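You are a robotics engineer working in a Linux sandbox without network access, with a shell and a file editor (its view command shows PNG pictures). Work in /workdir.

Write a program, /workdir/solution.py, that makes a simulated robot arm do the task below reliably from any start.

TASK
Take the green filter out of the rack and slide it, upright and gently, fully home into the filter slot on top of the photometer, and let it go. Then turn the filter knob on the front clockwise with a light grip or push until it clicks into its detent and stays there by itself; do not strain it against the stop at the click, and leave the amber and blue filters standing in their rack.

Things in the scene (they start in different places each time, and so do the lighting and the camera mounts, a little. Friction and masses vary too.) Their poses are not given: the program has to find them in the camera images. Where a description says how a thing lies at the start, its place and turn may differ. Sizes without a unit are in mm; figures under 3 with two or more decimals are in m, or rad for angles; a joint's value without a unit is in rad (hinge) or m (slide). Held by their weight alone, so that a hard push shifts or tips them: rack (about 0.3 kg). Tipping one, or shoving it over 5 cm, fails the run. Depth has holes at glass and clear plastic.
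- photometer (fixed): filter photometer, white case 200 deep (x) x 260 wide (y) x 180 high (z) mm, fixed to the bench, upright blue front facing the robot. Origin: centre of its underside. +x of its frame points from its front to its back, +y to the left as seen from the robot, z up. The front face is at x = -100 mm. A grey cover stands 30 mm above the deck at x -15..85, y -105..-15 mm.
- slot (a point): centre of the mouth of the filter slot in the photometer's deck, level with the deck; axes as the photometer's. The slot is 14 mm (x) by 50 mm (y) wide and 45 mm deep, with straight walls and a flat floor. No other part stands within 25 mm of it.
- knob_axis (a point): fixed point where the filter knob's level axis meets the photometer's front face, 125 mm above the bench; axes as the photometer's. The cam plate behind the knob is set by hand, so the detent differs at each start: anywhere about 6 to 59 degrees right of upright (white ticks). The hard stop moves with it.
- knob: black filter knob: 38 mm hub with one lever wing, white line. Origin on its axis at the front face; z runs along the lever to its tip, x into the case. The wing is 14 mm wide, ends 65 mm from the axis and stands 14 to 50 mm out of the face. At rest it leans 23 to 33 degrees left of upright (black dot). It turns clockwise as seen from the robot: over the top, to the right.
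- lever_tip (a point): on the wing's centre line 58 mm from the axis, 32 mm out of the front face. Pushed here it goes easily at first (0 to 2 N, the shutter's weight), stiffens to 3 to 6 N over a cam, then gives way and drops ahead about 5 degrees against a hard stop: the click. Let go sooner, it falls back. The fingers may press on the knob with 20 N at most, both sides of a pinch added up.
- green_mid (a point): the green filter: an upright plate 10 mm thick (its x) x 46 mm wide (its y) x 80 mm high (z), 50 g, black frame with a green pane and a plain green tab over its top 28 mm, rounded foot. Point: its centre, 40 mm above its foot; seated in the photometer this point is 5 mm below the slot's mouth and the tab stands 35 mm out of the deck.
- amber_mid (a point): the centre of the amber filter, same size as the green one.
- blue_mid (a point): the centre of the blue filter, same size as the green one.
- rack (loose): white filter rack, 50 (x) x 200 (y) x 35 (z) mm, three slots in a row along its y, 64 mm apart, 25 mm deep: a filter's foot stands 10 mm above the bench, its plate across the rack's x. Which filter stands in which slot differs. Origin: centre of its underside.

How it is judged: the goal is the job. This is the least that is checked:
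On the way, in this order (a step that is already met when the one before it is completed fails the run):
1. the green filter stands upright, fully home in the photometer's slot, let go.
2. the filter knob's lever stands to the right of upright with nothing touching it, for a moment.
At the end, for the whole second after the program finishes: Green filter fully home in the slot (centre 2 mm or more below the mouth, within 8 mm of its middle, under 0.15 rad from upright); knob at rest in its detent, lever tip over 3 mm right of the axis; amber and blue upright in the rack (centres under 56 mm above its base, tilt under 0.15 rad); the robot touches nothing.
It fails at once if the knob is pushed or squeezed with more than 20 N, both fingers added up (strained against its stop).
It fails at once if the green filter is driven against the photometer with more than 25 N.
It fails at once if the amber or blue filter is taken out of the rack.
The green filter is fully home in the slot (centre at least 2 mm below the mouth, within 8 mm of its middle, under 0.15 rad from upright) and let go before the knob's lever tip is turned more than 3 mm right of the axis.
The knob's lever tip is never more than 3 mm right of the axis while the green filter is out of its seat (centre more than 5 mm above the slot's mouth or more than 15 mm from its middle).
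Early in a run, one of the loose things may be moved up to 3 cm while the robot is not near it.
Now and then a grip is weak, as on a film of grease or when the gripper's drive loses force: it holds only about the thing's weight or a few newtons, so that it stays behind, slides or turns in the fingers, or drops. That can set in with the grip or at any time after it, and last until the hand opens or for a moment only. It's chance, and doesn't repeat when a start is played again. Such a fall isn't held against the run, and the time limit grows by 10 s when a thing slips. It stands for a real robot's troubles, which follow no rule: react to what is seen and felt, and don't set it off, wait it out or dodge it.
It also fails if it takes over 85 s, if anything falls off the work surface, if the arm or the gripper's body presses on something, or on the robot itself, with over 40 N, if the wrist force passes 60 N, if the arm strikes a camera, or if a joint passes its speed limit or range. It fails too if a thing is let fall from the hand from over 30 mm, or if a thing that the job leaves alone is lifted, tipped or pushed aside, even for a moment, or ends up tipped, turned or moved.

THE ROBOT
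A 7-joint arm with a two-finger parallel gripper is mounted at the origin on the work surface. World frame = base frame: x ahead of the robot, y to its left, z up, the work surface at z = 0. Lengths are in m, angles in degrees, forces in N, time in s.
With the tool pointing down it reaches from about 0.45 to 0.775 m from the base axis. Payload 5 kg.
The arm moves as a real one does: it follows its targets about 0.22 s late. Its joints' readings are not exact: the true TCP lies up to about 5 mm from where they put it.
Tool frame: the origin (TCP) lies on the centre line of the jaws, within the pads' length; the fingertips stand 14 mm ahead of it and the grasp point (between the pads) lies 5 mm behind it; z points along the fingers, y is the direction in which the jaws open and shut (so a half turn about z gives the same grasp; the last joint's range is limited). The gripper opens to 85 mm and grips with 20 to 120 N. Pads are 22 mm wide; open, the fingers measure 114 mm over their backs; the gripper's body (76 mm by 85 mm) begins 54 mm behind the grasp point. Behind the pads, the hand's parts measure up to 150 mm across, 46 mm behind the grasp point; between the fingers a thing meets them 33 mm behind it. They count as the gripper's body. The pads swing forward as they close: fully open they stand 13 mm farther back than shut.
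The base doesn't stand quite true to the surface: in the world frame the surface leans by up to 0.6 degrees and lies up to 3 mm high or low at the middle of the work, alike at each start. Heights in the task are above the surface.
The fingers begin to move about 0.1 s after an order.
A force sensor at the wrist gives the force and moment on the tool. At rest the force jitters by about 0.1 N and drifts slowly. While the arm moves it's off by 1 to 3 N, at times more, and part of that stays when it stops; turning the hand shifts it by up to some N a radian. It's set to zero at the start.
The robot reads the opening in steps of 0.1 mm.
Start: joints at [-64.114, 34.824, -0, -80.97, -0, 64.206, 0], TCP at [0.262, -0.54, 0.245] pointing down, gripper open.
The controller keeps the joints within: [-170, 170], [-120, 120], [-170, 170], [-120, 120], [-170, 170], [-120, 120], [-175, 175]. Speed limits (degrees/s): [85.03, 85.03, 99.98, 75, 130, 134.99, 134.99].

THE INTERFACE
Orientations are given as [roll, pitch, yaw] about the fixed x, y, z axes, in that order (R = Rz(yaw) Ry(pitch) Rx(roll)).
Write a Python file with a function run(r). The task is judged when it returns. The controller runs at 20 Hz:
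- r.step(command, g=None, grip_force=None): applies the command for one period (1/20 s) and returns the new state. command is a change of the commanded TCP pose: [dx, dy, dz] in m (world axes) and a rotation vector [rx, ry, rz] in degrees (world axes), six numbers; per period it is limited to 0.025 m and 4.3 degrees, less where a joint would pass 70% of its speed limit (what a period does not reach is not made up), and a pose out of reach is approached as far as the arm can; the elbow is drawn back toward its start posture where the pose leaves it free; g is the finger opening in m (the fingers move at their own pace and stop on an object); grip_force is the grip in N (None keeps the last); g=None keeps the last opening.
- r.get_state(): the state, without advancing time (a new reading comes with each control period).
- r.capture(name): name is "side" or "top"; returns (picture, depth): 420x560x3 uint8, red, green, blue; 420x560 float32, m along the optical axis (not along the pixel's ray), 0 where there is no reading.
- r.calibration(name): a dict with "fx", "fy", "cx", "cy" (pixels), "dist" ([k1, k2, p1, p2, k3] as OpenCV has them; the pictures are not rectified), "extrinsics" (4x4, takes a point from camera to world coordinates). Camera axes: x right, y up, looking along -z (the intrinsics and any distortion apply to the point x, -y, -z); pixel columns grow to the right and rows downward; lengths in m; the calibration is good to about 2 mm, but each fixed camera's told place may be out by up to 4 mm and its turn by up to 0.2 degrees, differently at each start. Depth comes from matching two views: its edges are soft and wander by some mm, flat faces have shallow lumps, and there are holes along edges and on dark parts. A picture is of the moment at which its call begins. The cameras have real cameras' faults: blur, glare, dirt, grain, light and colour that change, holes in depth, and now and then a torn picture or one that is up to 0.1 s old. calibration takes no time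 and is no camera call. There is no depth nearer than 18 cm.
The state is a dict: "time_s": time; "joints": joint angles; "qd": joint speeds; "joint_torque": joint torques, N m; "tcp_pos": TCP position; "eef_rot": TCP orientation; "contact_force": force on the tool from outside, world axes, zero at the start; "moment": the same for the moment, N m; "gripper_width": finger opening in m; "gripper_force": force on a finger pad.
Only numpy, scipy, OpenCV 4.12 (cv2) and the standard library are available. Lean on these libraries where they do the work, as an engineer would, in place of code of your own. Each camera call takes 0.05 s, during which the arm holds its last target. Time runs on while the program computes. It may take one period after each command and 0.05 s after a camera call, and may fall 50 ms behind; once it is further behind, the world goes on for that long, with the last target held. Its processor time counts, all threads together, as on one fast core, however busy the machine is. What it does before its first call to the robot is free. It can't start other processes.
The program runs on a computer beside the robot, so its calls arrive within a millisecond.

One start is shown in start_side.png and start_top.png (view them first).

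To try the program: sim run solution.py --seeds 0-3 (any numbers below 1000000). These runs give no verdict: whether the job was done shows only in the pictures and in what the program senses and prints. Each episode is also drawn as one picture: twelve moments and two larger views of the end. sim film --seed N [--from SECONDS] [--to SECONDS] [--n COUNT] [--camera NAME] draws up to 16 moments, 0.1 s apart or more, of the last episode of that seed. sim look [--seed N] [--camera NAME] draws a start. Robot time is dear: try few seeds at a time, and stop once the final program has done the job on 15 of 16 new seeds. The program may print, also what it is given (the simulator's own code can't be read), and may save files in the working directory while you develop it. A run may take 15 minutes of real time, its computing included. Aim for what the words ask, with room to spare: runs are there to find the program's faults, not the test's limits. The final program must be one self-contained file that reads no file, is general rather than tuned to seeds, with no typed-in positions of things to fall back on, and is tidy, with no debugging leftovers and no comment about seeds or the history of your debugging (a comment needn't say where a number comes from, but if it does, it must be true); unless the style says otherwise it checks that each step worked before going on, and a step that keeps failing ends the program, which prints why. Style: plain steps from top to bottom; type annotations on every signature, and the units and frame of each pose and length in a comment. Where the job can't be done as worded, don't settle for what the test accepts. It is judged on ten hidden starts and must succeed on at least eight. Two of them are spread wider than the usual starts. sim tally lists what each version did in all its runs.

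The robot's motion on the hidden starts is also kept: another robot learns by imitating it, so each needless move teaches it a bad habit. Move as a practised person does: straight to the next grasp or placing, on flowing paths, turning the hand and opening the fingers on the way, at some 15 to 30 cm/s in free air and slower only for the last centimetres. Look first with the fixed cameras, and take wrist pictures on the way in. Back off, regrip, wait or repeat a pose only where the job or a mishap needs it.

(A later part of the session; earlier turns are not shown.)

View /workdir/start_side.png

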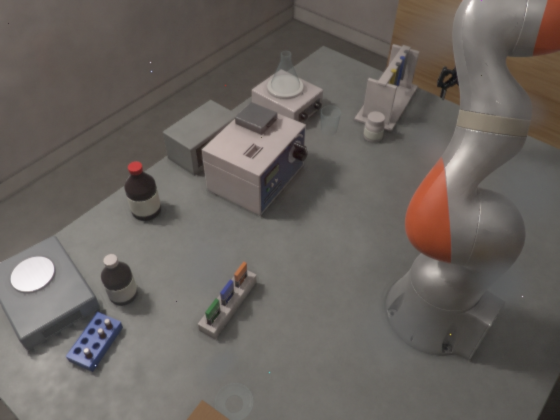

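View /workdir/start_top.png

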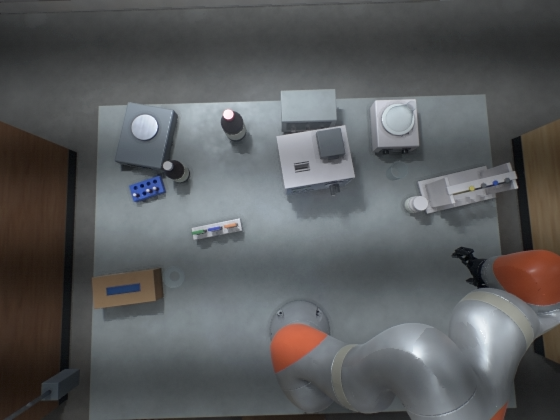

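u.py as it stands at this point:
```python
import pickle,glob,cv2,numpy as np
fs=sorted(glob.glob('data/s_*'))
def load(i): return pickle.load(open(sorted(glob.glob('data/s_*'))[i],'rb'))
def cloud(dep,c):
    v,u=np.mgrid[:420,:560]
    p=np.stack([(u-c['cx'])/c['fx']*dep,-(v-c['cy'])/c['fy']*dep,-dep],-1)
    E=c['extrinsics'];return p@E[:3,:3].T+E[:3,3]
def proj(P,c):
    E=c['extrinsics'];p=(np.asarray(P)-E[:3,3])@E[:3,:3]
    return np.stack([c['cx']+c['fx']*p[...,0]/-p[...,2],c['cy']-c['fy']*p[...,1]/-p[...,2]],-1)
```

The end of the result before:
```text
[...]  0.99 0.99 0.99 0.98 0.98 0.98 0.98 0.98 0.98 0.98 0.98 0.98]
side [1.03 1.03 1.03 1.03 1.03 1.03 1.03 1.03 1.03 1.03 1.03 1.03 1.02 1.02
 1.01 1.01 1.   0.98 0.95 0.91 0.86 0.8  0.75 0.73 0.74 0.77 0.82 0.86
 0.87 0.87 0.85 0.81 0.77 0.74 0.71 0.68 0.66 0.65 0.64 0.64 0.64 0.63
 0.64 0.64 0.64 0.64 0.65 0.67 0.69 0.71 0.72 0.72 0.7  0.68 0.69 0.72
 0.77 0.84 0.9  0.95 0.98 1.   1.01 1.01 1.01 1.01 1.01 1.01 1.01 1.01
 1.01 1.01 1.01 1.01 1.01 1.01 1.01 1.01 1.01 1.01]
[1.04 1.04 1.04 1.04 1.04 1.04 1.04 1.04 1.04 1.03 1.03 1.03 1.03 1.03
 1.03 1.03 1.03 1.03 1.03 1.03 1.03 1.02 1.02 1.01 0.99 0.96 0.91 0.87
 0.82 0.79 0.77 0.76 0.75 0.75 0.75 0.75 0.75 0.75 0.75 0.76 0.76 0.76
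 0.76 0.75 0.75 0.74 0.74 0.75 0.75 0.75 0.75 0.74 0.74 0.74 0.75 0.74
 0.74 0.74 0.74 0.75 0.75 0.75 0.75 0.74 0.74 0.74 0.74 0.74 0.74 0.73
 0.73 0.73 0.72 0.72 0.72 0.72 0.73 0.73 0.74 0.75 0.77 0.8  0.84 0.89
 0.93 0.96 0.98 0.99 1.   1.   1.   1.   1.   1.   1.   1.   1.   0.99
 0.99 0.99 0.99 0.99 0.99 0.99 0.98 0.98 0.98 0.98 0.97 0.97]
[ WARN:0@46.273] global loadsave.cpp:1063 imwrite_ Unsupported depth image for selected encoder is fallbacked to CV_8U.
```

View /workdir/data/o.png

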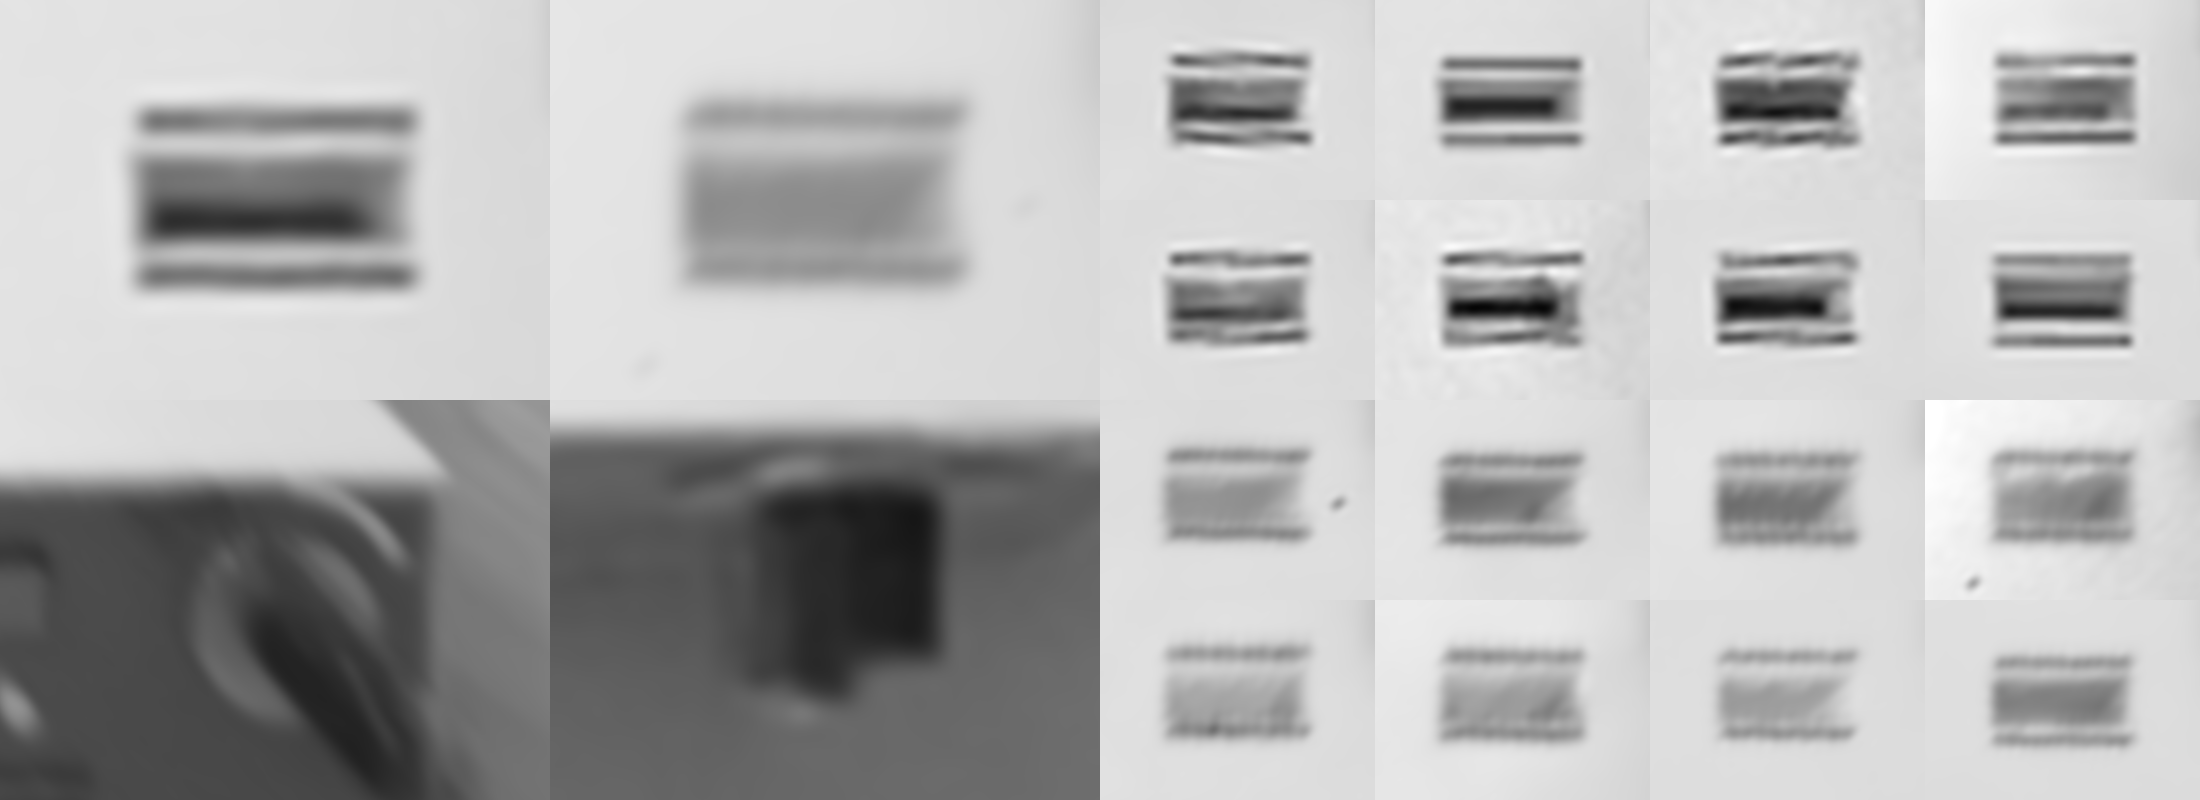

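```bash
cd /workdir; cat > vision.py <<'E'
from __future__ import annotations
from typing import Any
import cv2
import numpy as np
from scipy import ndimage
from scipy.optimize import least_squares
from scipy.spatial.transform import Rotation

Array = np.ndarray
class Failure(Exception): pass
DECK=0.180
def turn(yaw): return Rotation.from_euler("z", yaw).as_matrix()

class Camera:
    def __init__(self, r, name):
        self.r, self.name = r, name
        c = r.calibration(name)
        self.K = np.array([[c["fx"], 0, c["cx"]], [0, c["fy"], c["cy"]], [0, 0, 1]])
        self.axes = np.array(c["extrinsics"])[:3, :3] * [1, -1, -1]
        self.place = np.array(c["extrinsics"])[:3, 3].copy()
        v, u = np.mgrid[:420, :560]
        self.rays = np.stack([u, v, np.ones_like(u)], -1) @ np.linalg.inv(self.K).T
    def look(self, n=1):
        shots = [self.r.capture(self.name) for _ in range(n)]
        self.rgb = np.median([s[0] for s in shots], axis=0).astype(np.float32)
        self.depth = np.median([s[1] for s in shots], axis=0)
    def cloud(self):
        p = (self.rays * self.depth[..., None]) @ self.axes.T + self.place
        p[self.depth == 0] = np.nan
        return p
    def pixels(self, p):
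        q = (p - self.place) @ self.axes @ self.K.T
        return q[..., :2] / q[..., 2:]
    def at_height(self, uv, z):
        ray = self.axes @ np.linalg.solve(self.K, [*uv, 1])
        return self.place + ray * (z - self.place[2]) / ray[2]
    def sample(self, img, p):
        uv = self.pixels(p).astype(np.float32)
        return cv2.remap(img, uv.reshape(uv.shape[0], -1, 2), None, cv2.INTER_CUBIC).reshape(uv.shape[:-1]+img.shape[2:])
    def level(self):
        p = self.cloud()[::3, ::3]
        on = ndimage.binary_erosion((abs(p[..., 2]) < .02) & (abs(p[..., 0] - .5) < .35) & (abs(p[..., 1]) < .6))
        q = p[on]; A = np.c_[q[:, :2] - [.55, 0], np.ones(len(q))]
        s = least_squares(lambda s: A @ s - q[:, 2], np.zeros(3), jac=lambda s: A, loss="soft_l1", f_scale=.003).x
        R = Rotation.from_rotvec([-s[1], s[0], 0]).as_matrix()
        self.axes = R @ self.axes
        self.place = R @ (self.place - [.55, 0, s[2]]) + [.55, 0, 0]
        return s[:2]

def find_deck(cam):
    p = cam.cloud()
    mask = ndimage.binary_opening((abs(p[..., 2] - DECK - .01) < .028) & (p[..., 0] > .3), iterations=3)
    labels, n = ndimage.label(mask)
    best=None
    for i in 1 + np.argsort(-np.bincount(labels.ravel())[1:])[:4]:
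        c, size, a = cv2.minAreaRect(p[labels == i][:, :2].astype(np.float32))
        if abs(min(size) - .2) < .03 and abs(max(size) - .26) < .03:
            return np.array([*c, DECK]), np.radians((a + 45) % 90 - 45)
    raise Failure("no photometer")

def fit_deck(cam, c, yaw):
    grey = cam.rgb.mean(2)
    N=[];P=[]
    for nx, ny, h, w in ((1, 0, .1, .13), (-1, 0, .1, .13), (0, 1, .13, .1), (0, -1, .13, .1)):
        for a in np.arange(-w + .02, w - .019, .02):
            N.append([nx, ny, 0]); P.append([nx*h - ny*a, ny*h + nx*a, 0])
    N=np.array(N);P=np.array(P);T=np.cross([0,0,1],N)
    A=np.c_[N[:,:2],np.cross(P,N)[:,2]]
    for rng in (.016, .006):
        t = np.arange(-rng, rng, .0005)
        L = P[:,None,None]+t[None,:,None,None]*N[:,None,None]+np.linspace(-.01,.01,7)[None,None,:,None]*T[:,None,None]
        prof = cam.sample(grey, L @ turn(yaw).T + c).mean(2)
        e = t[np.gradient(prof, axis=1).argmin(1)]
        f = least_squares(lambda s: A @ s - e, np.zeros(3), loss="cauchy", f_scale=.001).x
        c = c + turn(yaw) @ [f[0], f[1], 0]; yaw += f[2]
    return c, yaw

def find_slot(cam, c, yaw):
    s=.0005
    x, y = np.mgrid[-.09:.09:s, -.12:.12:s]
    deck = cam.sample(cam.rgb.mean(2), np.stack([x, y, 0*x], -1) @ turn(yaw).T + c)
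    u, v = np.mgrid[-48:49, -72:73] * s
    t = 1 - ((abs(abs(u) - .0155) < .0016) | (abs(u) < .0101)*.6) * (abs(v) < .0281) if False else 1-np.maximum(abs(abs(u) - .0155) < .0016, .5*(abs(u) < .0101))*(abs(v) < .0281)
    t = ndimage.gaussian_filter(t.astype(np.float32), 3.5)
    sc = cv2.matchTemplate(deck, t, cv2.TM_CCOEFF_NORMED)
    i, j = np.unravel_index(sc.argmax(), sc.shape)
    q0=sc.max()
    m=(abs(u)>.011).astype(np.float32)
    sc = cv2.matchTemplate(deck[i-8:i+105,j-8:j+153], t, cv2.TM_CCOEFF_NORMED, mask=m)
    a,b=np.unravel_index(sc.argmax(), sc.shape);i+=a-8;j+=b-8
    loc=np.array([x[i+48, 0], y[0, j+72], 0])
    return c + turn(yaw) @ loc, loc, q0, sc.max()

def find_tabs(cam):
    p = cam.cloud()
    grey = np.median(cam.rgb[abs(p[..., 2]) < .01], axis=0)
    rgb = cv2.GaussianBlur(cam.rgb / grey, (0, 0), 1.0)
    R,G,B=rgb.transpose(2,0,1)
    out={}
    ray=cam.rays@cam.axes.T; q=cam.place+ray*((.076-cam.place[2])/ray[...,2])[...,None]
    ok=(np.hypot(q[...,0],q[...,1])>.38)&(np.hypot(q[...,0],q[...,1])<.8)&(q[...,0]>.25)
    z=p[...,2]
    ok&=ndimage.maximum_filter(np.nan_to_num(z),9)<.11
    ok&=ndimage.maximum_filter(np.nan_to_num(z),7)>.04
    for name,s in dict(green=G-np.maximum(R,B),amber=np.minimum(R-G,2*(G-B)),blue=B-np.maximum(R,G)).items():
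        s=s*ok
        if out: s=s*(np.linalg.norm(q-out['green'][0],axis=-1)<.15)
        k=np.unravel_index(cv2.GaussianBlur(s,(0,0),1.5).argmax(),s.shape)
        l,_=ndimage.label(s>.5*s[k]);m=l==l[k]
        v,u=ndimage.center_of_mass(m)
        out[name]=(cam.at_height((u,v),.076),round(float(s[k]),2),int(m.sum()))
    return out
E
cat >> u.py <<'E'
class Fake:
    def __init__(s,d): s.d=d;s.k={'side':0,'top':0}
    def calibration(s,n): return s.d['cal'][n]
    def capture(s,n): s.k[n]+=1; return s.d[n][(s.k[n]-1)%6]
E
cat > v.py <<'E'
from u import *
from vision import *
import time
np.set_printoptions(precision=1,suppress=True,linewidth=200)
for i in range(8):
    r=Fake(load(i));t=time.process_time()
    cams=[Camera(r,n) for n in('top','side')]
    for c in cams: c.look(3);c.level()
    c0,yaw=fit_deck(cams[0],*find_deck(cams[0]))
    for c in cams:
        s,loc,q0,q=find_slot(c,c0,yaw);T=find_tabs(c)
        print(i,c.name,s*1e3,loc*1e3,round(q0,2),round(q,2),[((v[0]-s)[:2]*1e3,v[1:]) for v in T.values()])
    print(time.process_time()-t)
E
OMP_NUM_THREADS=1 python3 v.py
```

```text
0 top [658.7 -22.9 180. ] [-30.  52.   0.] 0.88 0.96 [(array([-97.3, 304.8]), (0.16, 35)), (array([-88.7, 240.9]), (0.12, 42)), (array([-80.8, 174.2]), (0.17, 40))]
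0 side [654.6 -26.8 180. ] [-34.5  48.5   0. ] 0.91 0.95 [(array([-97.1, 300.7]), (0.37, 132)), (array([-89.5, 237.2]), (0.54, 131)), (array([-81.5, 175.8]), (0.62, 102))]
0.6762564970000001
1 top [508.3 -98.7 180. ] [-30.5  56.    0. ] 0.86 0.98 [(array([-59.9, 486.6]), (0.3, 38)), (array([-66.3, 421.8]), (0.42, 45)), (array([-72.5, 356. ]), (0.37, 33))]
1 side [507.8 -97.7 180. ] [-31.  57.   0.] 0.9 0.96 [(array([-54.8, 477. ]), (0.42, 105)), (array([-62.2, 415.4]), (0.51, 125)), (array([-66.7, 350.4]), (0.6, 88))]
0.3865832439999999
2 top [637.5  -4.  180. ] [-29.5  54.5   0. ] 0.88 0.95 [(array([-113.6,  320.2]), (0.32, 37)), (array([-116. ,  255.7]), (0.54, 42)), (array([-119.5,  191.7]), (0.61, 41))]
2 side [639.7   1.3 180. ] [-28.  60.   0.] 0.88 0.92 [(array([-110.6,  318.4]), (0.41, 109)), (array([-115. ,  253.6]), (0.59, 126)), (array([-116.7,  192.2]), (0.67, 88))]
0.432392935
3 top [ 658.  -118.8  180. ] [-30.  54.   0.] 0.92 0.95 [(array([-135. ,  362.6]), (0.35, 31)), (array([-119.9,  235.3]), (0.54, 49)), (array([-127.2,  299.8]), (0.54, 37))]
3 side [ 661.5 -114.8  180. ] [-26.5  58.    0. ] 0.88 0.91 [(array([-134.9,  358. ]), (0.5, 98)), (array([-124.9,  237. ]), (0.68, 126)), (array([-127. ,  293.5]), (0.78, 99))]
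0.3653804279999999
4 top [657.2 -59.8 180. ] [-29.   54.5   0. ] 0.86 0.94 [(array([-176.4,  293.8]), (0.33, 62)), (array([-157.4,  421.7]), (0.43, 37)), (array([-166.7,  357.7]), (0.52, 37))]
4 side [657.  -66.8 180. ] [-28.5  47.5   0. ] 0.85 0.92 [(array([-176.2,  292.2]), (0.48, 145)), (array([-157.8,  417.7]), (0.63, 161)), (array([-166.4,  355. ]), (0.8, 151))]
0.369027419
5 top [ 566.  -123.7  180. ] [-29.  55.   0.] 0.8 0.92 [(array([ 17.6, 255.5]), (0.38, 38)), (array([  3.2, 313.9]), (0.62, 40)), (array([-13.6, 379.4]), (0.66, 40))]
5 side [ 569.1 -122.9  180. ] [-26.  56.   0.] 0.89 0.92 [(array([ 18.6, 254. ]), (0.45, 80)), (array([  5. , 313.4]), (0.72, 108)), (array([ -9.4, 375.1]), (0.84, 113))]
0.3676097770000002
6 top [ 500.  -149.6  180. ] [-29.5  55.    0. ] 0.83 0.95 [(array([-103.6,  405. ]), (0.29, 45)), (array([-108.3,  531.9]), (0.4, 46)), (array([-106.1,  468.4]), (0.38, 41))]
6 side [ 500.8 -146.1  180. ] [-29.   58.5   0. ] 0.86 0.94 [(array([-102.9,  399.7]), (0.42, 111)), (array([-108.8,  526.8]), (0.39, 162)), (array([-105.4,  464.1]), (0.66, 121))]
0.36519964299999996
7 top [577.4  22.8 180. ] [-30.  55.   0.] 0.86 0.95 [(array([-24.1, 177.9]), (0.3, 41)), (array([ -3.2, 303.5]), (0.39, 45)), (array([-13.8, 240. ]), (0.42, 39))]
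7 side [581.9  24.3 180. ] [-25.5  56.5   0. ] 0.91 0.97 [(array([-22.1, 174.5]), (0.36, 107)), (array([ -3.2, 301.8]), (0.44, 141)), (array([-12.9, 239.3]), (0.53, 130))]
0.38757052199999986
```

```bash
cd /workdir; cat > rec.py <<'E'

class _Rec:
    def __init__(s,r): s.r=r;s.log=[];s.caps=[];s.notes=[]
    def step(s,c,g=None,grip_force=None):
        st=s.r.step(c,g=g,grip_force=grip_force);s.log.append((np.array(c,float),g,st));return st
    def get_state(s): return s.r.get_state()
    def calibration(s,n): return s.r.calibration(n)
    def capture(s,n):
        st=s.r.get_state();o=s.r.capture(n);s.caps.append((n,st,o));return o
_run=run
def run(r):
    import pickle,time
    R=_Rec(r)
    try: _run(R)
    finally:
        cal={n:r.calibration(n) for n in('side','top')}
        name='data/r_%d.pkl'%(time.time_ns()%10**13//1000)
        print('T',round(r.get_state()['time_s'],2),name)
        pickle.dump(dict(log=R.log,caps=R.caps,cal=cal),open(name,'wb'))
E
cat > ex.py <<'E'
class Arm:
    def __init__(s,r):
        s.r=r;s.st=r.get_state();s.cmd=np.r_[s.st['tcp_pos'],np.radians(s.st['eef_rot'][2])]
    def step(s,p,g=None):
        d=p-s.cmd;s.cmd=p.copy();s.st=s.r.step([*d[:3],0,0,np.degrees(d[3])],g=g,grip_force=30);return s.st
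    def move(s,p,T,g=None):
        a=s.cmd.copy();n=int(T*20)
        for i in range(1,n+1):
            u=i/n;s.step(a+(np.array(p)-a)*(3*u*u-2*u**3),g)
    def wait(s,T,g=None): s.move(s.cmd,T,g)
def run(r):
    np.set_printoptions(precision=1,suppress=True,linewidth=200)
    cams=[Camera(r,n) for n in('top','side')];tilt=0
    for c in cams: c.look(3);tilt=tilt+c.level()/2
    c0,yaw=fit_deck(cams[0],*find_deck(cams[0]))
    slot=np.mean([find_slot(c,c0,yaw)[0] for c in cams],0)
    W=lambda p:p+[0,0,tilt@(p[:2]-[.55,0])]
    A=Arm(r)
    A.move([.5,-.1,.29,-1.4],2.5,.045)
    T=find_tabs(cams[1]);g=T['green'][0]
    A.move([*g[:2],.2,-1.57],2.5)
    cams[1].look(2);T=find_tabs(cams[1]);g=(T['green'][0]+find_tabs(cams[0])['green'][0])/2
    d=T['amber'][0]-T['blue'][0];ry=(np.arctan2(d[1],d[0]))%np.pi-np.pi
    g=W(g);g[2]+=.004
    A.move([*g,ry],1.5);A.wait(.6);r.capture('side');r.capture('top')
    A.wait(1,0.0);cams[1].look(2);r.capture('top')
    A.move([*(g+[0,0,.2]),ry],2);A.wait(.5);cams[1].look(2);r.capture('top')
    s=W(slot)+[0,0,.07];y=yaw-np.pi/2
    A.move([*(s+[0,0,.03]),y],2);A.wait(.5);cams[1].look(2);r.capture('top')
    A.move([*(s+[0,0,.01]),y],.6);A.wait(.5);cams[1].look(2)
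    f0=A.st['contact_force']
    for i in range(120):
        f=A.step(A.cmd-[0,0,.0005,0])['contact_force']-f0
        if np.linalg.norm(f)>5: break
    print('stop',(A.st['tcp_pos']-s)*1e3,f)
    A.wait(.6);cams[1].look(2)
    if (A.st['tcp_pos']-s)[2]>-.035: return
    A.wait(.6,.04);A.move(A.cmd+[0,0,.05,0],.8);cams[1].look(2)
    k=W(slot+turn(yaw)@[-.102,-.115,-.055])
    def tip(th): return np.r_[k+turn(yaw)@[0,-(.053*np.sin(th)-.007*np.cos(th))+.011,.053*np.cos(th)+.007*np.sin(th)+.014],y]
    th=np.radians(-42);A.move(tip(th)+[0,0,.09,0],1.2,0.);A.move(tip(th),1.2);A.wait(.5);cams[1].look(2)
    f0=A.st['contact_force']
    while th<np.radians(70):
        th+=.0005/.053;f=A.step(tip(th))['contact_force']-f0
        if np.linalg.norm(f)>9: break
    print('knob',np.degrees(th),slot*1e3,yaw)
    A.move(tip(th-.15),.5);A.move(A.cmd+[0,0,.08,0],1);A.wait(.5);cams[1].look(2);r.capture('top')
E
cat vision.py ex.py rec.py > dev.py; sim run dev.py --seeds 0-1
```

```text
seed 0: ran (18.84 s, 0.44 s of it while the program computed)
  peaks (forces smoothed over 0.04 s; joint_speed as a share of its limit): {'wrist_N': 28.18, 'joint_speed': 0.34}
  printed:
    stop [0.  0.  0.6] [-0.2  1.9  6.5]
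    T 17.54 data/r_9548220577.pkl
seed 1: ran (18.89 s, 0.54 s of it while the program computed)
  peaks (forces smoothed over 0.04 s; joint_speed as a share of its limit): {'wrist_N': 21.65, 'joint_speed': 0.34}
  printed:
    stop [0.1 0.  1.2] [0.8 0.5 7. ]
    T 17.59 data/r_9550447075.pkl
seed 0 drawn, picture: /workdir/pics/film_10_0.png
seed 1 drawn, picture: /workdir/pics/film_10_1.png
2 run
```

```bash
cd /workdir; cat > v.py <<'E'
from u import *
import sys
np.set_printoptions(precision=2,suppress=True,linewidth=200)
rows=[]
for f in sorted(glob.glob('data/r_*'))[-2:]:
    d=pickle.load(open(f,'rb'));row=[];row2=[];last=None
    for n,st,(im,dep) in d['caps']:
        if st['time_s']<8 or (n==last and st['time_s']-tl<.1): continue
        last=n;tl=st['time_s']
        u,v=proj(st['tcp_pos']-[0,0,.01],d['cal'][n]).astype(int)
        (row if n=='side' else row2).append(cv2.resize(cv2.getRectSubPix(im[...,::-1].copy(),(61,71),(int(u),int(v))),None,fx=5,fy=5,interpolation=cv2.INTER_CUBIC))
    rows.append(np.hstack(row));rows.append(np.hstack((row2+[row[0]*0]*5)[:len(row)]))
    c=d['log'][0][2]['tcp_pos'].copy()
    for i,(cm,g,st) in enumerate(d['log']):
        c+=cm[:3]
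        if len(rows)==2 and (i%4==0 or i>len(d['log'])-25 or 140<i<155): print(round(st['time_s'],2),c*1e3,(st['tcp_pos']-c)*1e3,st['contact_force'],st['moment'],round(st['gripper_width']*1e3,1),round(st['gripper_force'],1))
cv2.imwrite('data/o.png',np.vstack(rows))
E
python3 v.py
```

View /workdir/data/o.png

```text
0.69 [ 262.23 -539.27  245.37] [-0.28 -0.52 -0.05] [-0.12 -0.02  0.11] [-0.    0.    0.01] 85.4 0.0
0.89 [ 268.61 -527.47  246.57] [ -5.67 -10.41  -1.07] [-0.4  -0.77 -0.28] [-0.03  0.02 -0.  ] 66.3 0.0
1.09 [ 282.31 -502.17  249.14] [-12.78 -23.76  -2.42] [-0.59 -0.61 -0.1 ] [-0.04  0.03  0.  ] 45.0 0.0
1.29 [ 301.85 -466.06  252.81] [-18.85 -35.47  -3.54] [-1.1  -0.96 -0.11] [-0.03  0.03  0.  ] 45.0 0.0
1.49 [ 325.79 -421.84  257.3 ] [-23.36 -44.52  -4.38] [ 0.02 -0.03 -0.05] [-0.02  0.01  0.01] 45.0 0.0
1.69 [ 352.65 -372.22  262.34] [-26.37 -50.76  -4.97] [-0.28 -0.62 -0.59] [-0.01  0.02  0.  ] 45.0 0.0
1.89 [ 380.97 -319.89  267.66] [-27.95 -54.18  -5.31] [ 0.87 -0.    0.13] [-0. -0.  0.] 45.0 0.0
2.09 [ 409.3  -267.57  272.98] [-28.16 -54.78  -5.42] [ 0.07  0.17 -0.29] [ 0.01  0.   -0.  ] 45.0 0.0
2.29 [ 436.16 -217.95  278.02] [-26.93 -52.63  -5.21] [0.55 0.62 0.17] [0.01 0.   0.  ] 45.0 0.0
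2.49 [ 460.09 -173.73  282.51] [-24.4  -47.57  -4.76] [-0.45  0.13 -0.7 ] [ 0.01 -0.01  0.  ] 45.0 0.0
2.69 [ 479.64 -137.62  286.18] [-20.37 -39.63  -3.97] [-0.06  0.29 -0.28] [ 0.02 -0.01 -0.  ] 45.0 0.0
2.89 [ 493.33 -112.31  288.75] [-14.85 -28.78  -2.88] [ 0.51 -0.2   0.26] [ 0.04 -0.03  0.  ] 45.0 0.0
3.09 [ 499.72 -100.52  289.95] [ -7.79 -15.06  -1.51] [0.61 1.45 0.12] [ 0.04 -0.02  0.  ] 45.0 0.0
3.29 [500.59 -96.12 289.07] [-2.24 -6.96  0.55] [0.34 0.22 0.03] [ 0.02 -0.02 -0.  ] 45.0 0.0
3.49 [503.06 -80.05 285.2 ] [ -2.47 -15.13   3.45] [-0.05 -0.08 -0.04] [-0.02  0.01  0.  ] 45.0 0.0
3.69 [507.11 -53.64 278.85] [ -3.8  -25.47   6.1 ] [ 0.02 -0.81  0.09] [-0.02  0.   -0.  ] 45.0 0.0
3.89 [512.39 -19.19 270.56] [ -4.96 -34.28   8.23] [ 0.46 -0.4  -0.46] [-0.02 -0.01  0.  ] 45.0 0.0
4.09 [518.55  21.02 260.89] [ -5.77 -40.78   9.8 ] [ 0.34 -0.6   0.14] [-0.01 -0.    0.01] 45.0 0.0
4.29 [525.24  64.67 250.39] [ -6.24 -44.9   10.8 ] [ 0.01 -0.18 -0.06] [-0.01 -0.02 -0.  ] 45.0 0.0
4.49 [532.11 109.47 239.61] [ -6.39 -46.63  11.24] [ 0.46  0.31 -0.4 ] [-0.01 -0.02 -0.  ] 45.0 0.0
4.69 [538.8  153.12 229.11] [ -6.23 -45.94  11.11] [-0.07 -0.86  0.26] [ 0.01 -0.02 -0.  ] 45.0 0.0
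4.89 [544.97 193.32 219.44] [ -5.81 -42.78  10.38] [ 0.56 -0.06  0.12] [ 0.02 -0.01 -0.  ] 45.0 0.0
5.09 [550.25 227.78 211.15] [ -5.06 -37.2    9.05] [-0.02  0.25 -0.94] [ 0.02 -0.01  0.  ] 45.0 0.0
5.29 [554.3  254.19 204.8 ] [ -4.01 -29.2    7.1 ] [ 0.81 -0.14 -0.42] [ 0.03 -0.02 -0.  ] 45.0 0.0
5.49 [556.76 270.26 200.93] [ -2.62 -18.79   4.6 ] [ 0.43 -0.08  0.14] [ 0.03 -0.02  0.  ] 45.0 0.0
5.89 [557.33 274.17 199.61] [-0.15 -1.13  0.64] [ 0.43 -0.08 -0.05] [ 0.02 -0.02  0.  ] 45.0 0.0
6.09 [556.69 274.82 191.27] [ 0.57 -0.73  7.4 ] [0.64 0.07 0.05] [ 0.01 -0.01  0.  ] 45.0 0.0
6.29 [555.43 276.11 174.54] [ 1.26 -1.21 15.76] [ 0.08 -0.52  0.62] [ 0.02 -0.02  0.01] 45.0 0.0
6.49 [553.78 277.81 152.79] [ 1.74 -1.61 21.51] [-0.08 -0.11 -0.18] [ 0.01 -0.01 -0.  ] 45.0 0.0
6.69 [552.   279.63 129.36] [ 1.95 -1.78 23.9 ] [1.38 0.03 0.28] [ 0.01 -0.02 -0.  ] 45.0 0.0
6.89 [550.35 281.32 107.61] [ 1.87 -1.69 22.82] [ 0.45 -0.32  0.83] [ 0.01 -0.01  0.  ] 45.0 0.0
7.09 [549.09 282.62  90.88] [ 1.47 -1.36 18.25] [-0.03  0.3   0.06] [ 0.01 -0.01  0.  ] 45.0 0.0
7.29 [548.45 283.26  82.54] [ 0.79 -0.77 10.19] [ 0.02 -0.22 -0.74] [ 0.   -0.01  0.  ] 45.0 0.0
7.49 [548.43 283.29  82.15] [ 0.13 -0.18  2.23] [ 0.49  0.01 -0.2 ] [ 0.01 -0.02 -0.  ] 45.0 0.0
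7.69 [548.43 283.29  82.15] [ 0.01 -0.03  0.35] [ 0.8   0.27 -0.16] [ 0.02 -0.02  0.01] 45.0 0.0
7.89 [548.43 283.29  82.15] [-0.   -0.    0.05] [ 0.81  0.12 -0.08] [ 0.02 -0.02  0.  ] 45.0 0.0
7.94 [548.43 283.29  82.15] [ 0.   -0.    0.03] [ 0.73  0.24 -0.1 ] [ 0.02 -0.02 -0.  ] 45.0 0.0
8.09 [548.43 283.29  82.15] [-0.   -0.    0.01] [ 0.72  0.25 -0.02] [ 0.01 -0.02  0.01] 45.0 0.0
8.14 [548.43 283.29  82.15] [-0.  0.  0.] [ 0.76  0.15 -0.02] [ 0.02 -0.03 -0.01] 45.0 0.0
8.19 [548.43 283.29  82.15] [-0.  0.  0.] [ 0.82  0.21 -0.08] [ 0.01 -0.03  0.01] 39.1 0.0
8.24 [548.43 283.29  82.15] [-0. -0.  0.] [ 0.7   0.18 -0.06] [ 0.01 -0.03  0.01] 31.7 0.0
8.29 [548.43 283.29  82.15] [0.01 0.   0.01] [1.53 0.02 0.7 ] [-0.02 -0.35  0.02] 24.2 0.9
8.34 [548.43 283.29  82.15] [0.11 0.02 0.05] [2.03 0.13 1.21] [-0.03 -0.32  0.02] 16.7 0.6
8.39 [548.43 283.29  82.15] [0.28 0.08 0.15] [ 0.43 -0.25  1.2 ] [-0.02 -0.36  0.3 ] 11.0 26.7
8.44 [548.43 283.29  82.15] [0.18 0.01 0.09] [-0.01 -0.05  0.42] [-0.01  0.07  0.  ] 9.4 30.5
8.49 [548.43 283.29  82.15] [-0.05  0.    0.08] [-0.62  0.13  3.26] [ 0.03  0.21 -0.12] 9.4 30.8
8.54 [548.43 283.29  82.15] [0.01 0.03 0.08] [ 0.03 -0.02  2.63] [-0.04  0.15 -0.01] 9.4 30.7
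8.59 [548.43 283.29  82.15] [0.01 0.03 0.08] [-0.02  0.03  2.68] [-0.04  0.14 -0.  ] 9.4 30.7
8.64 [548.43 283.29  82.15] [0.01 0.03 0.08] [-0.15 -0.04  2.6 ] [-0.04  0.15 -0.  ] 9.4 30.7
8.69 [548.43 283.29  82.15] [0.01 0.03 0.08] [-0.07  0.04  2.66] [-0.04  0.14  0.  ] 9.4 30.7
8.79 [548.43 283.29  82.15] [0.01 0.03 0.08] [ 0.03 -0.03  2.55] [-0.03  0.15  0.  ] 9.4 30.7
8.99 [548.43 283.29  82.15] [0.01 0.03 0.08] [-0.03  0.03  2.65] [-0.04  0.14 -0.01] 9.4 30.7
9.34 [548.43 283.29  85.36] [-0.03 -0.01 -3.03] [ 0.6   0.12 -1.03] [ 0.03  0.02 -0.  ] 9.4 30.2
9.54 [548.43 283.29  98.38] [ -0.06  -0.03 -11.87] [ 0.59 -0.19 -1.7 ] [ 0.02 -0.02 -0.  ] 9.4 30.2
9.74 [548.43 283.29 119.21] [ -0.04  -0.02 -20.13] [ 0.03 -0.13 -1.26] [ 0.02  0.06 -0.01] 9.4 30.1
9.94 [548.43 283.29 145.43] [  0.06   0.03 -26.18] [ 0.22  0.27 -1.46] [ 0.01 -0.02 -0.  ] 9.4 30.2
10.14 [548.43 283.29 174.66] [  0.15   0.07 -29.79] [ 0.59  0.4  -1.54] [ 0.02 -0.02  0.  ] 9.4 30.2
10.34 [548.43 283.29 204.48] [  0.21   0.1  -30.91] [ 0.16 -0.41 -1.23] [ 0.01 -0.01  0.  ] 9.4 30.2
10.54 [548.43 283.29 232.51] [  0.23   0.11 -29.52] [ 1.04 -0.44 -0.32] [ 0.01 -0.01 -0.  ] 9.4 30.2
10.74 [548.43 283.29 256.33] [  0.23   0.11 -25.62] [ 0.67 -0.55 -0.33] [ 0.02 -0.01 -0.  ] 9.4 30.2
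10.94 [548.43 283.29 273.56] [  0.18   0.08 -19.21] [ 0.62 -0.45 -0.77] [ 0.02 -0.01 -0.01] 9.4 30.2
11.14 [548.43 283.29 281.78] [  0.12   0.06 -10.3 ] [-0.32 -0.21 -0.07] [ 0.01 -0.01  0.  ] 9.4 30.2
11.34 [548.43 283.29 282.15] [ 0.06  0.03 -2.26] [ 0.08  0.08 -0.7 ] [ 0.02 -0.   -0.  ] 9.4 30.2
11.54 [548.43 283.29 282.15] [ 0.    0.   -0.38] [ 0.33 -0.08 -0.96] [ 0.02 -0.02 -0.  ] 9.4 30.2
11.89 [548.62 282.73 282.15] [-0.21  0.56 -0.04] [ 0.68 -0.14 -0.95] [ 0.02 -0.01  0.  ] 9.4 30.2
12.09 [553.07 270.06 282.07] [-3.95 11.21  0.04] [ 0.49  0.69 -0.72] [ 0.05 -0.01 -0.  ] 9.4 30.2
12.29 [562.37 243.54 281.89] [-8.71 24.98  0.13] [ 0.06  0.94 -0.93] [ 0.06 -0.   -0.  ] 9.4 30.2
12.49 [575.24 206.87 281.65] [-12.45  36.14   0.21] [-0.06  1.43 -0.58] [ 0.05 -0.02  0.  ] 9.4 30.2
12.69 [590.38 163.72 281.36] [-14.86  43.66   0.27] [-0.15  0.1  -0.71] [ 0.04 -0.    0.  ] 9.4 30.2
12.89 [606.5  117.8  281.06] [-15.98  47.36   0.3 ] [-0.11 -0.22 -0.9 ] [ 0.02 -0.01 -0.  ] 9.4 30.2
13.09 [622.29  72.81 280.76] [-15.83  47.2    0.3 ] [ 0.66  0.23 -0.95] [ 0.01 -0.01 -0.  ] 9.4 30.2
13.29 [636.45  32.44 280.49] [-14.43  43.14   0.29] [ 0.61 -0.27 -1.28] [-0.   -0.02 -0.  ] 9.4 30.2
13.49 [647.7    0.38 280.28] [-11.76  35.16   0.23] [-0.31 -0.11 -0.91] [-0.01 -0.02  0.  ] 9.4 30.2
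13.69 [654.74 -19.68 280.15] [-7.81 23.27  0.14] [ 0.74 -0.18 -0.61] [-0.02 -0.03  0.  ] 9.4 30.2
13.89 [656.47 -24.61 280.12] [-2.74  8.11  0.01] [ 0.47 -0.6  -0.77] [-0.02 -0.03  0.  ] 9.4 30.2
14.09 [656.47 -24.61 280.12] [-0.49  1.37 -0.04] [ 0.1  -0.12 -0.6 ] [ 0.   -0.01  0.  ] 9.4 30.2
14.29 [656.47 -24.61 280.12] [-0.09  0.21 -0.03] [ 0.24  0.21 -0.7 ] [ 0.01 -0.01 -0.  ] 9.4 30.2
14.64 [656.47 -24.61 276.99] [0.   0.01 2.94] [ 0.15 -0.19 -0.64] [ 0.01 -0.01 -0.  ] 9.4 30.2
14.84 [656.47 -24.61 267.64] [ 0.03 -0.    8.49] [ 0.09 -0.03 -0.56] [ 0.01 -0.01  0.  ] 9.4 30.2
15.04 [656.47 -24.61 260.51] [ 0.01 -0.    7.44] [-0.15 -0.16 -0.75] [ 0.01 -0.02 -0.  ] 9.4 30.2
15.24 [656.47 -24.61 260.12] [-0.04  0.    1.75] [ 0.53  0.06 -0.91] [ 0.01 -0.01  0.  ] 9.4 30.2
15.44 [656.47 -24.61 260.12] [-0.02  0.    0.25] [ 0.18 -0.22 -0.67] [ 0.01 -0.01  0.  ] 9.4 30.2
15.74 [656.47 -24.61 259.62] [-0.02  0.    0.48] [ 0.38 -0.24 -0.73] [ 0.01 -0.02  0.  ] 9.4 30.2
15.94 [656.47 -24.61 257.62] [-0.01  0.    1.76] [ 0.27  0.14 -0.71] [ 0.02 -0.01  0.  ] 9.4 30.2
16.14 [656.47 -24.61 255.62] [-0.01  0.    2.01] [ 0.35  0.08 -0.64] [ 0.01 -0.01  0.  ] 9.4 30.2
16.29 [656.47 -24.61 254.12] [-0.02  0.    2.04] [ 0.23 -0.14 -0.56] [ 0.01 -0.02 -0.  ] 9.4 30.2
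16.34 [656.47 -24.61 253.62] [-0.01  0.    2.05] [ 0.22 -0.21 -0.55] [ 0.01 -0.01  0.  ] 9.4 30.2
16.39 [656.47 -24.61 253.12] [-0.02  0.    2.05] [-0.08 -0.23 -0.43] [ 0.01 -0.01 -0.  ] 9.4 30.2
16.44 [656.47 -24.61 252.62] [-0.01  0.    2.05] [-0.02 -0.23 -0.71] [ 0.01 -0.01  0.  ] 9.4 30.2
16.49 [656.47 -24.61 252.12] [-0.02 -0.    2.05] [ 0.38 -0.02 -0.66] [ 0.02 -0.02 -0.  ] 9.4 30.2
16.54 [656.47 -24.61 251.62] [-0.02  0.    2.06] [ 0.3   0.   -0.69] [ 0.02 -0.02  0.  ] 9.4 30.2
16.59 [656.47 -24.61 251.12] [-0.02  0.    2.06] [ 0.24 -0.09 -0.81] [ 0.02 -0.01 -0.  ] 9.4 30.2
16.64 [656.47 -24.61 250.62] [-0.02  0.    2.05] [ 0.22  0.25 -0.6 ] [ 0.01 -0.01  0.  ] 9.4 30.2
16.69 [656.47 -24.61 250.12] [-0.02  0.    2.05] [-0.03  0.3  -0.78] [ 0.02 -0.01  0.  ] 9.4 30.2
16.74 [656.47 -24.61 249.62] [-0.01  0.    2.05] [ 0.24  0.11 -0.68] [ 0.02 -0.01 -0.  ] 9.4 30.2
16.79 [656.47 -24.61 249.12] [-0.02  0.    2.06] [ 0.24 -0.08 -1.08] [ 0.02 -0.01  0.  ] 9.4 30.2
16.84 [656.47 -24.61 248.62] [0.01 0.03 2.12] [-0.14  1.61  5.92] [ 0.23  0.16 -0.02] 9.4 31.2
16.89 [656.47 -24.61 248.62] [0.09 0.12 1.88] [-1.38  2.39 12.82] [ 0.31  0.5  -0.05] 9.4 32.2
16.94 [656.47 -24.61 248.62] [0.2  0.19 1.67] [-1.84  3.32 17.85] [ 0.4   0.55 -0.07] 9.4 33.0
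16.99 [656.47 -24.61 248.62] [0.27 0.24 1.53] [-1.57  4.39 21.65] [ 0.62  0.51 -0.05] 9.4 33.7
17.04 [656.47 -24.61 248.62] [0.33 0.29 1.43] [-2.95  4.14 23.93] [ 0.48  0.79 -0.09] 9.4 33.9
17.09 [656.47 -24.61 248.62] [0.35 0.31 1.37] [-1.6   3.05 20.49] [ 0.32  0.48 -0.04] 9.4 33.2
17.14 [656.47 -24.61 248.62] [0.4  0.35 1.31] [-2.68  5.05 25.66] [ 0.58  0.79 -0.08] 9.4 34.2
17.19 [656.47 -24.61 248.62] [0.41 0.36 1.29] [-2.92  4.96 26.44] [ 0.59  0.83 -0.09] 9.4 34.3
17.24 [656.47 -24.61 248.62] [0.41 0.37 1.27] [-2.97  5.13 26.83] [ 0.6   0.86 -0.1 ] 9.4 34.4
17.29 [656.47 -24.61 248.62] [0.41 0.37 1.26] [-3.13  4.84 27.02] [ 0.6   0.88 -0.1 ] 9.4 34.4
17.34 [656.47 -24.61 248.62] [0.42 0.38 1.26] [-3.08  5.13 27.17] [ 0.6   0.89 -0.1 ] 9.4 34.4
17.39 [656.47 -24.61 248.62] [0.42 0.38 1.25] [-3.03  4.98 27.37] [ 0.61  0.9  -0.1 ] 9.4 34.4
17.44 [656.47 -24.61 248.62] [0.42 0.38 1.25] [-3.23  5.07 27.29] [ 0.61  0.9  -0.1 ] 9.4 34.4
Traceback (most recent call last):
  File "/workdir/v.py", line 17, in <module>
    cv2.imwrite('data/o.png',np.vstack(rows))
                             ~~~~~~~~~^^^^^^
ValueError: all the input array dimensions except for the concatenation axis must match exactly, but along dimension 1, the array at index 0 has size 1525 and the array at index 2 has size 1830
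```

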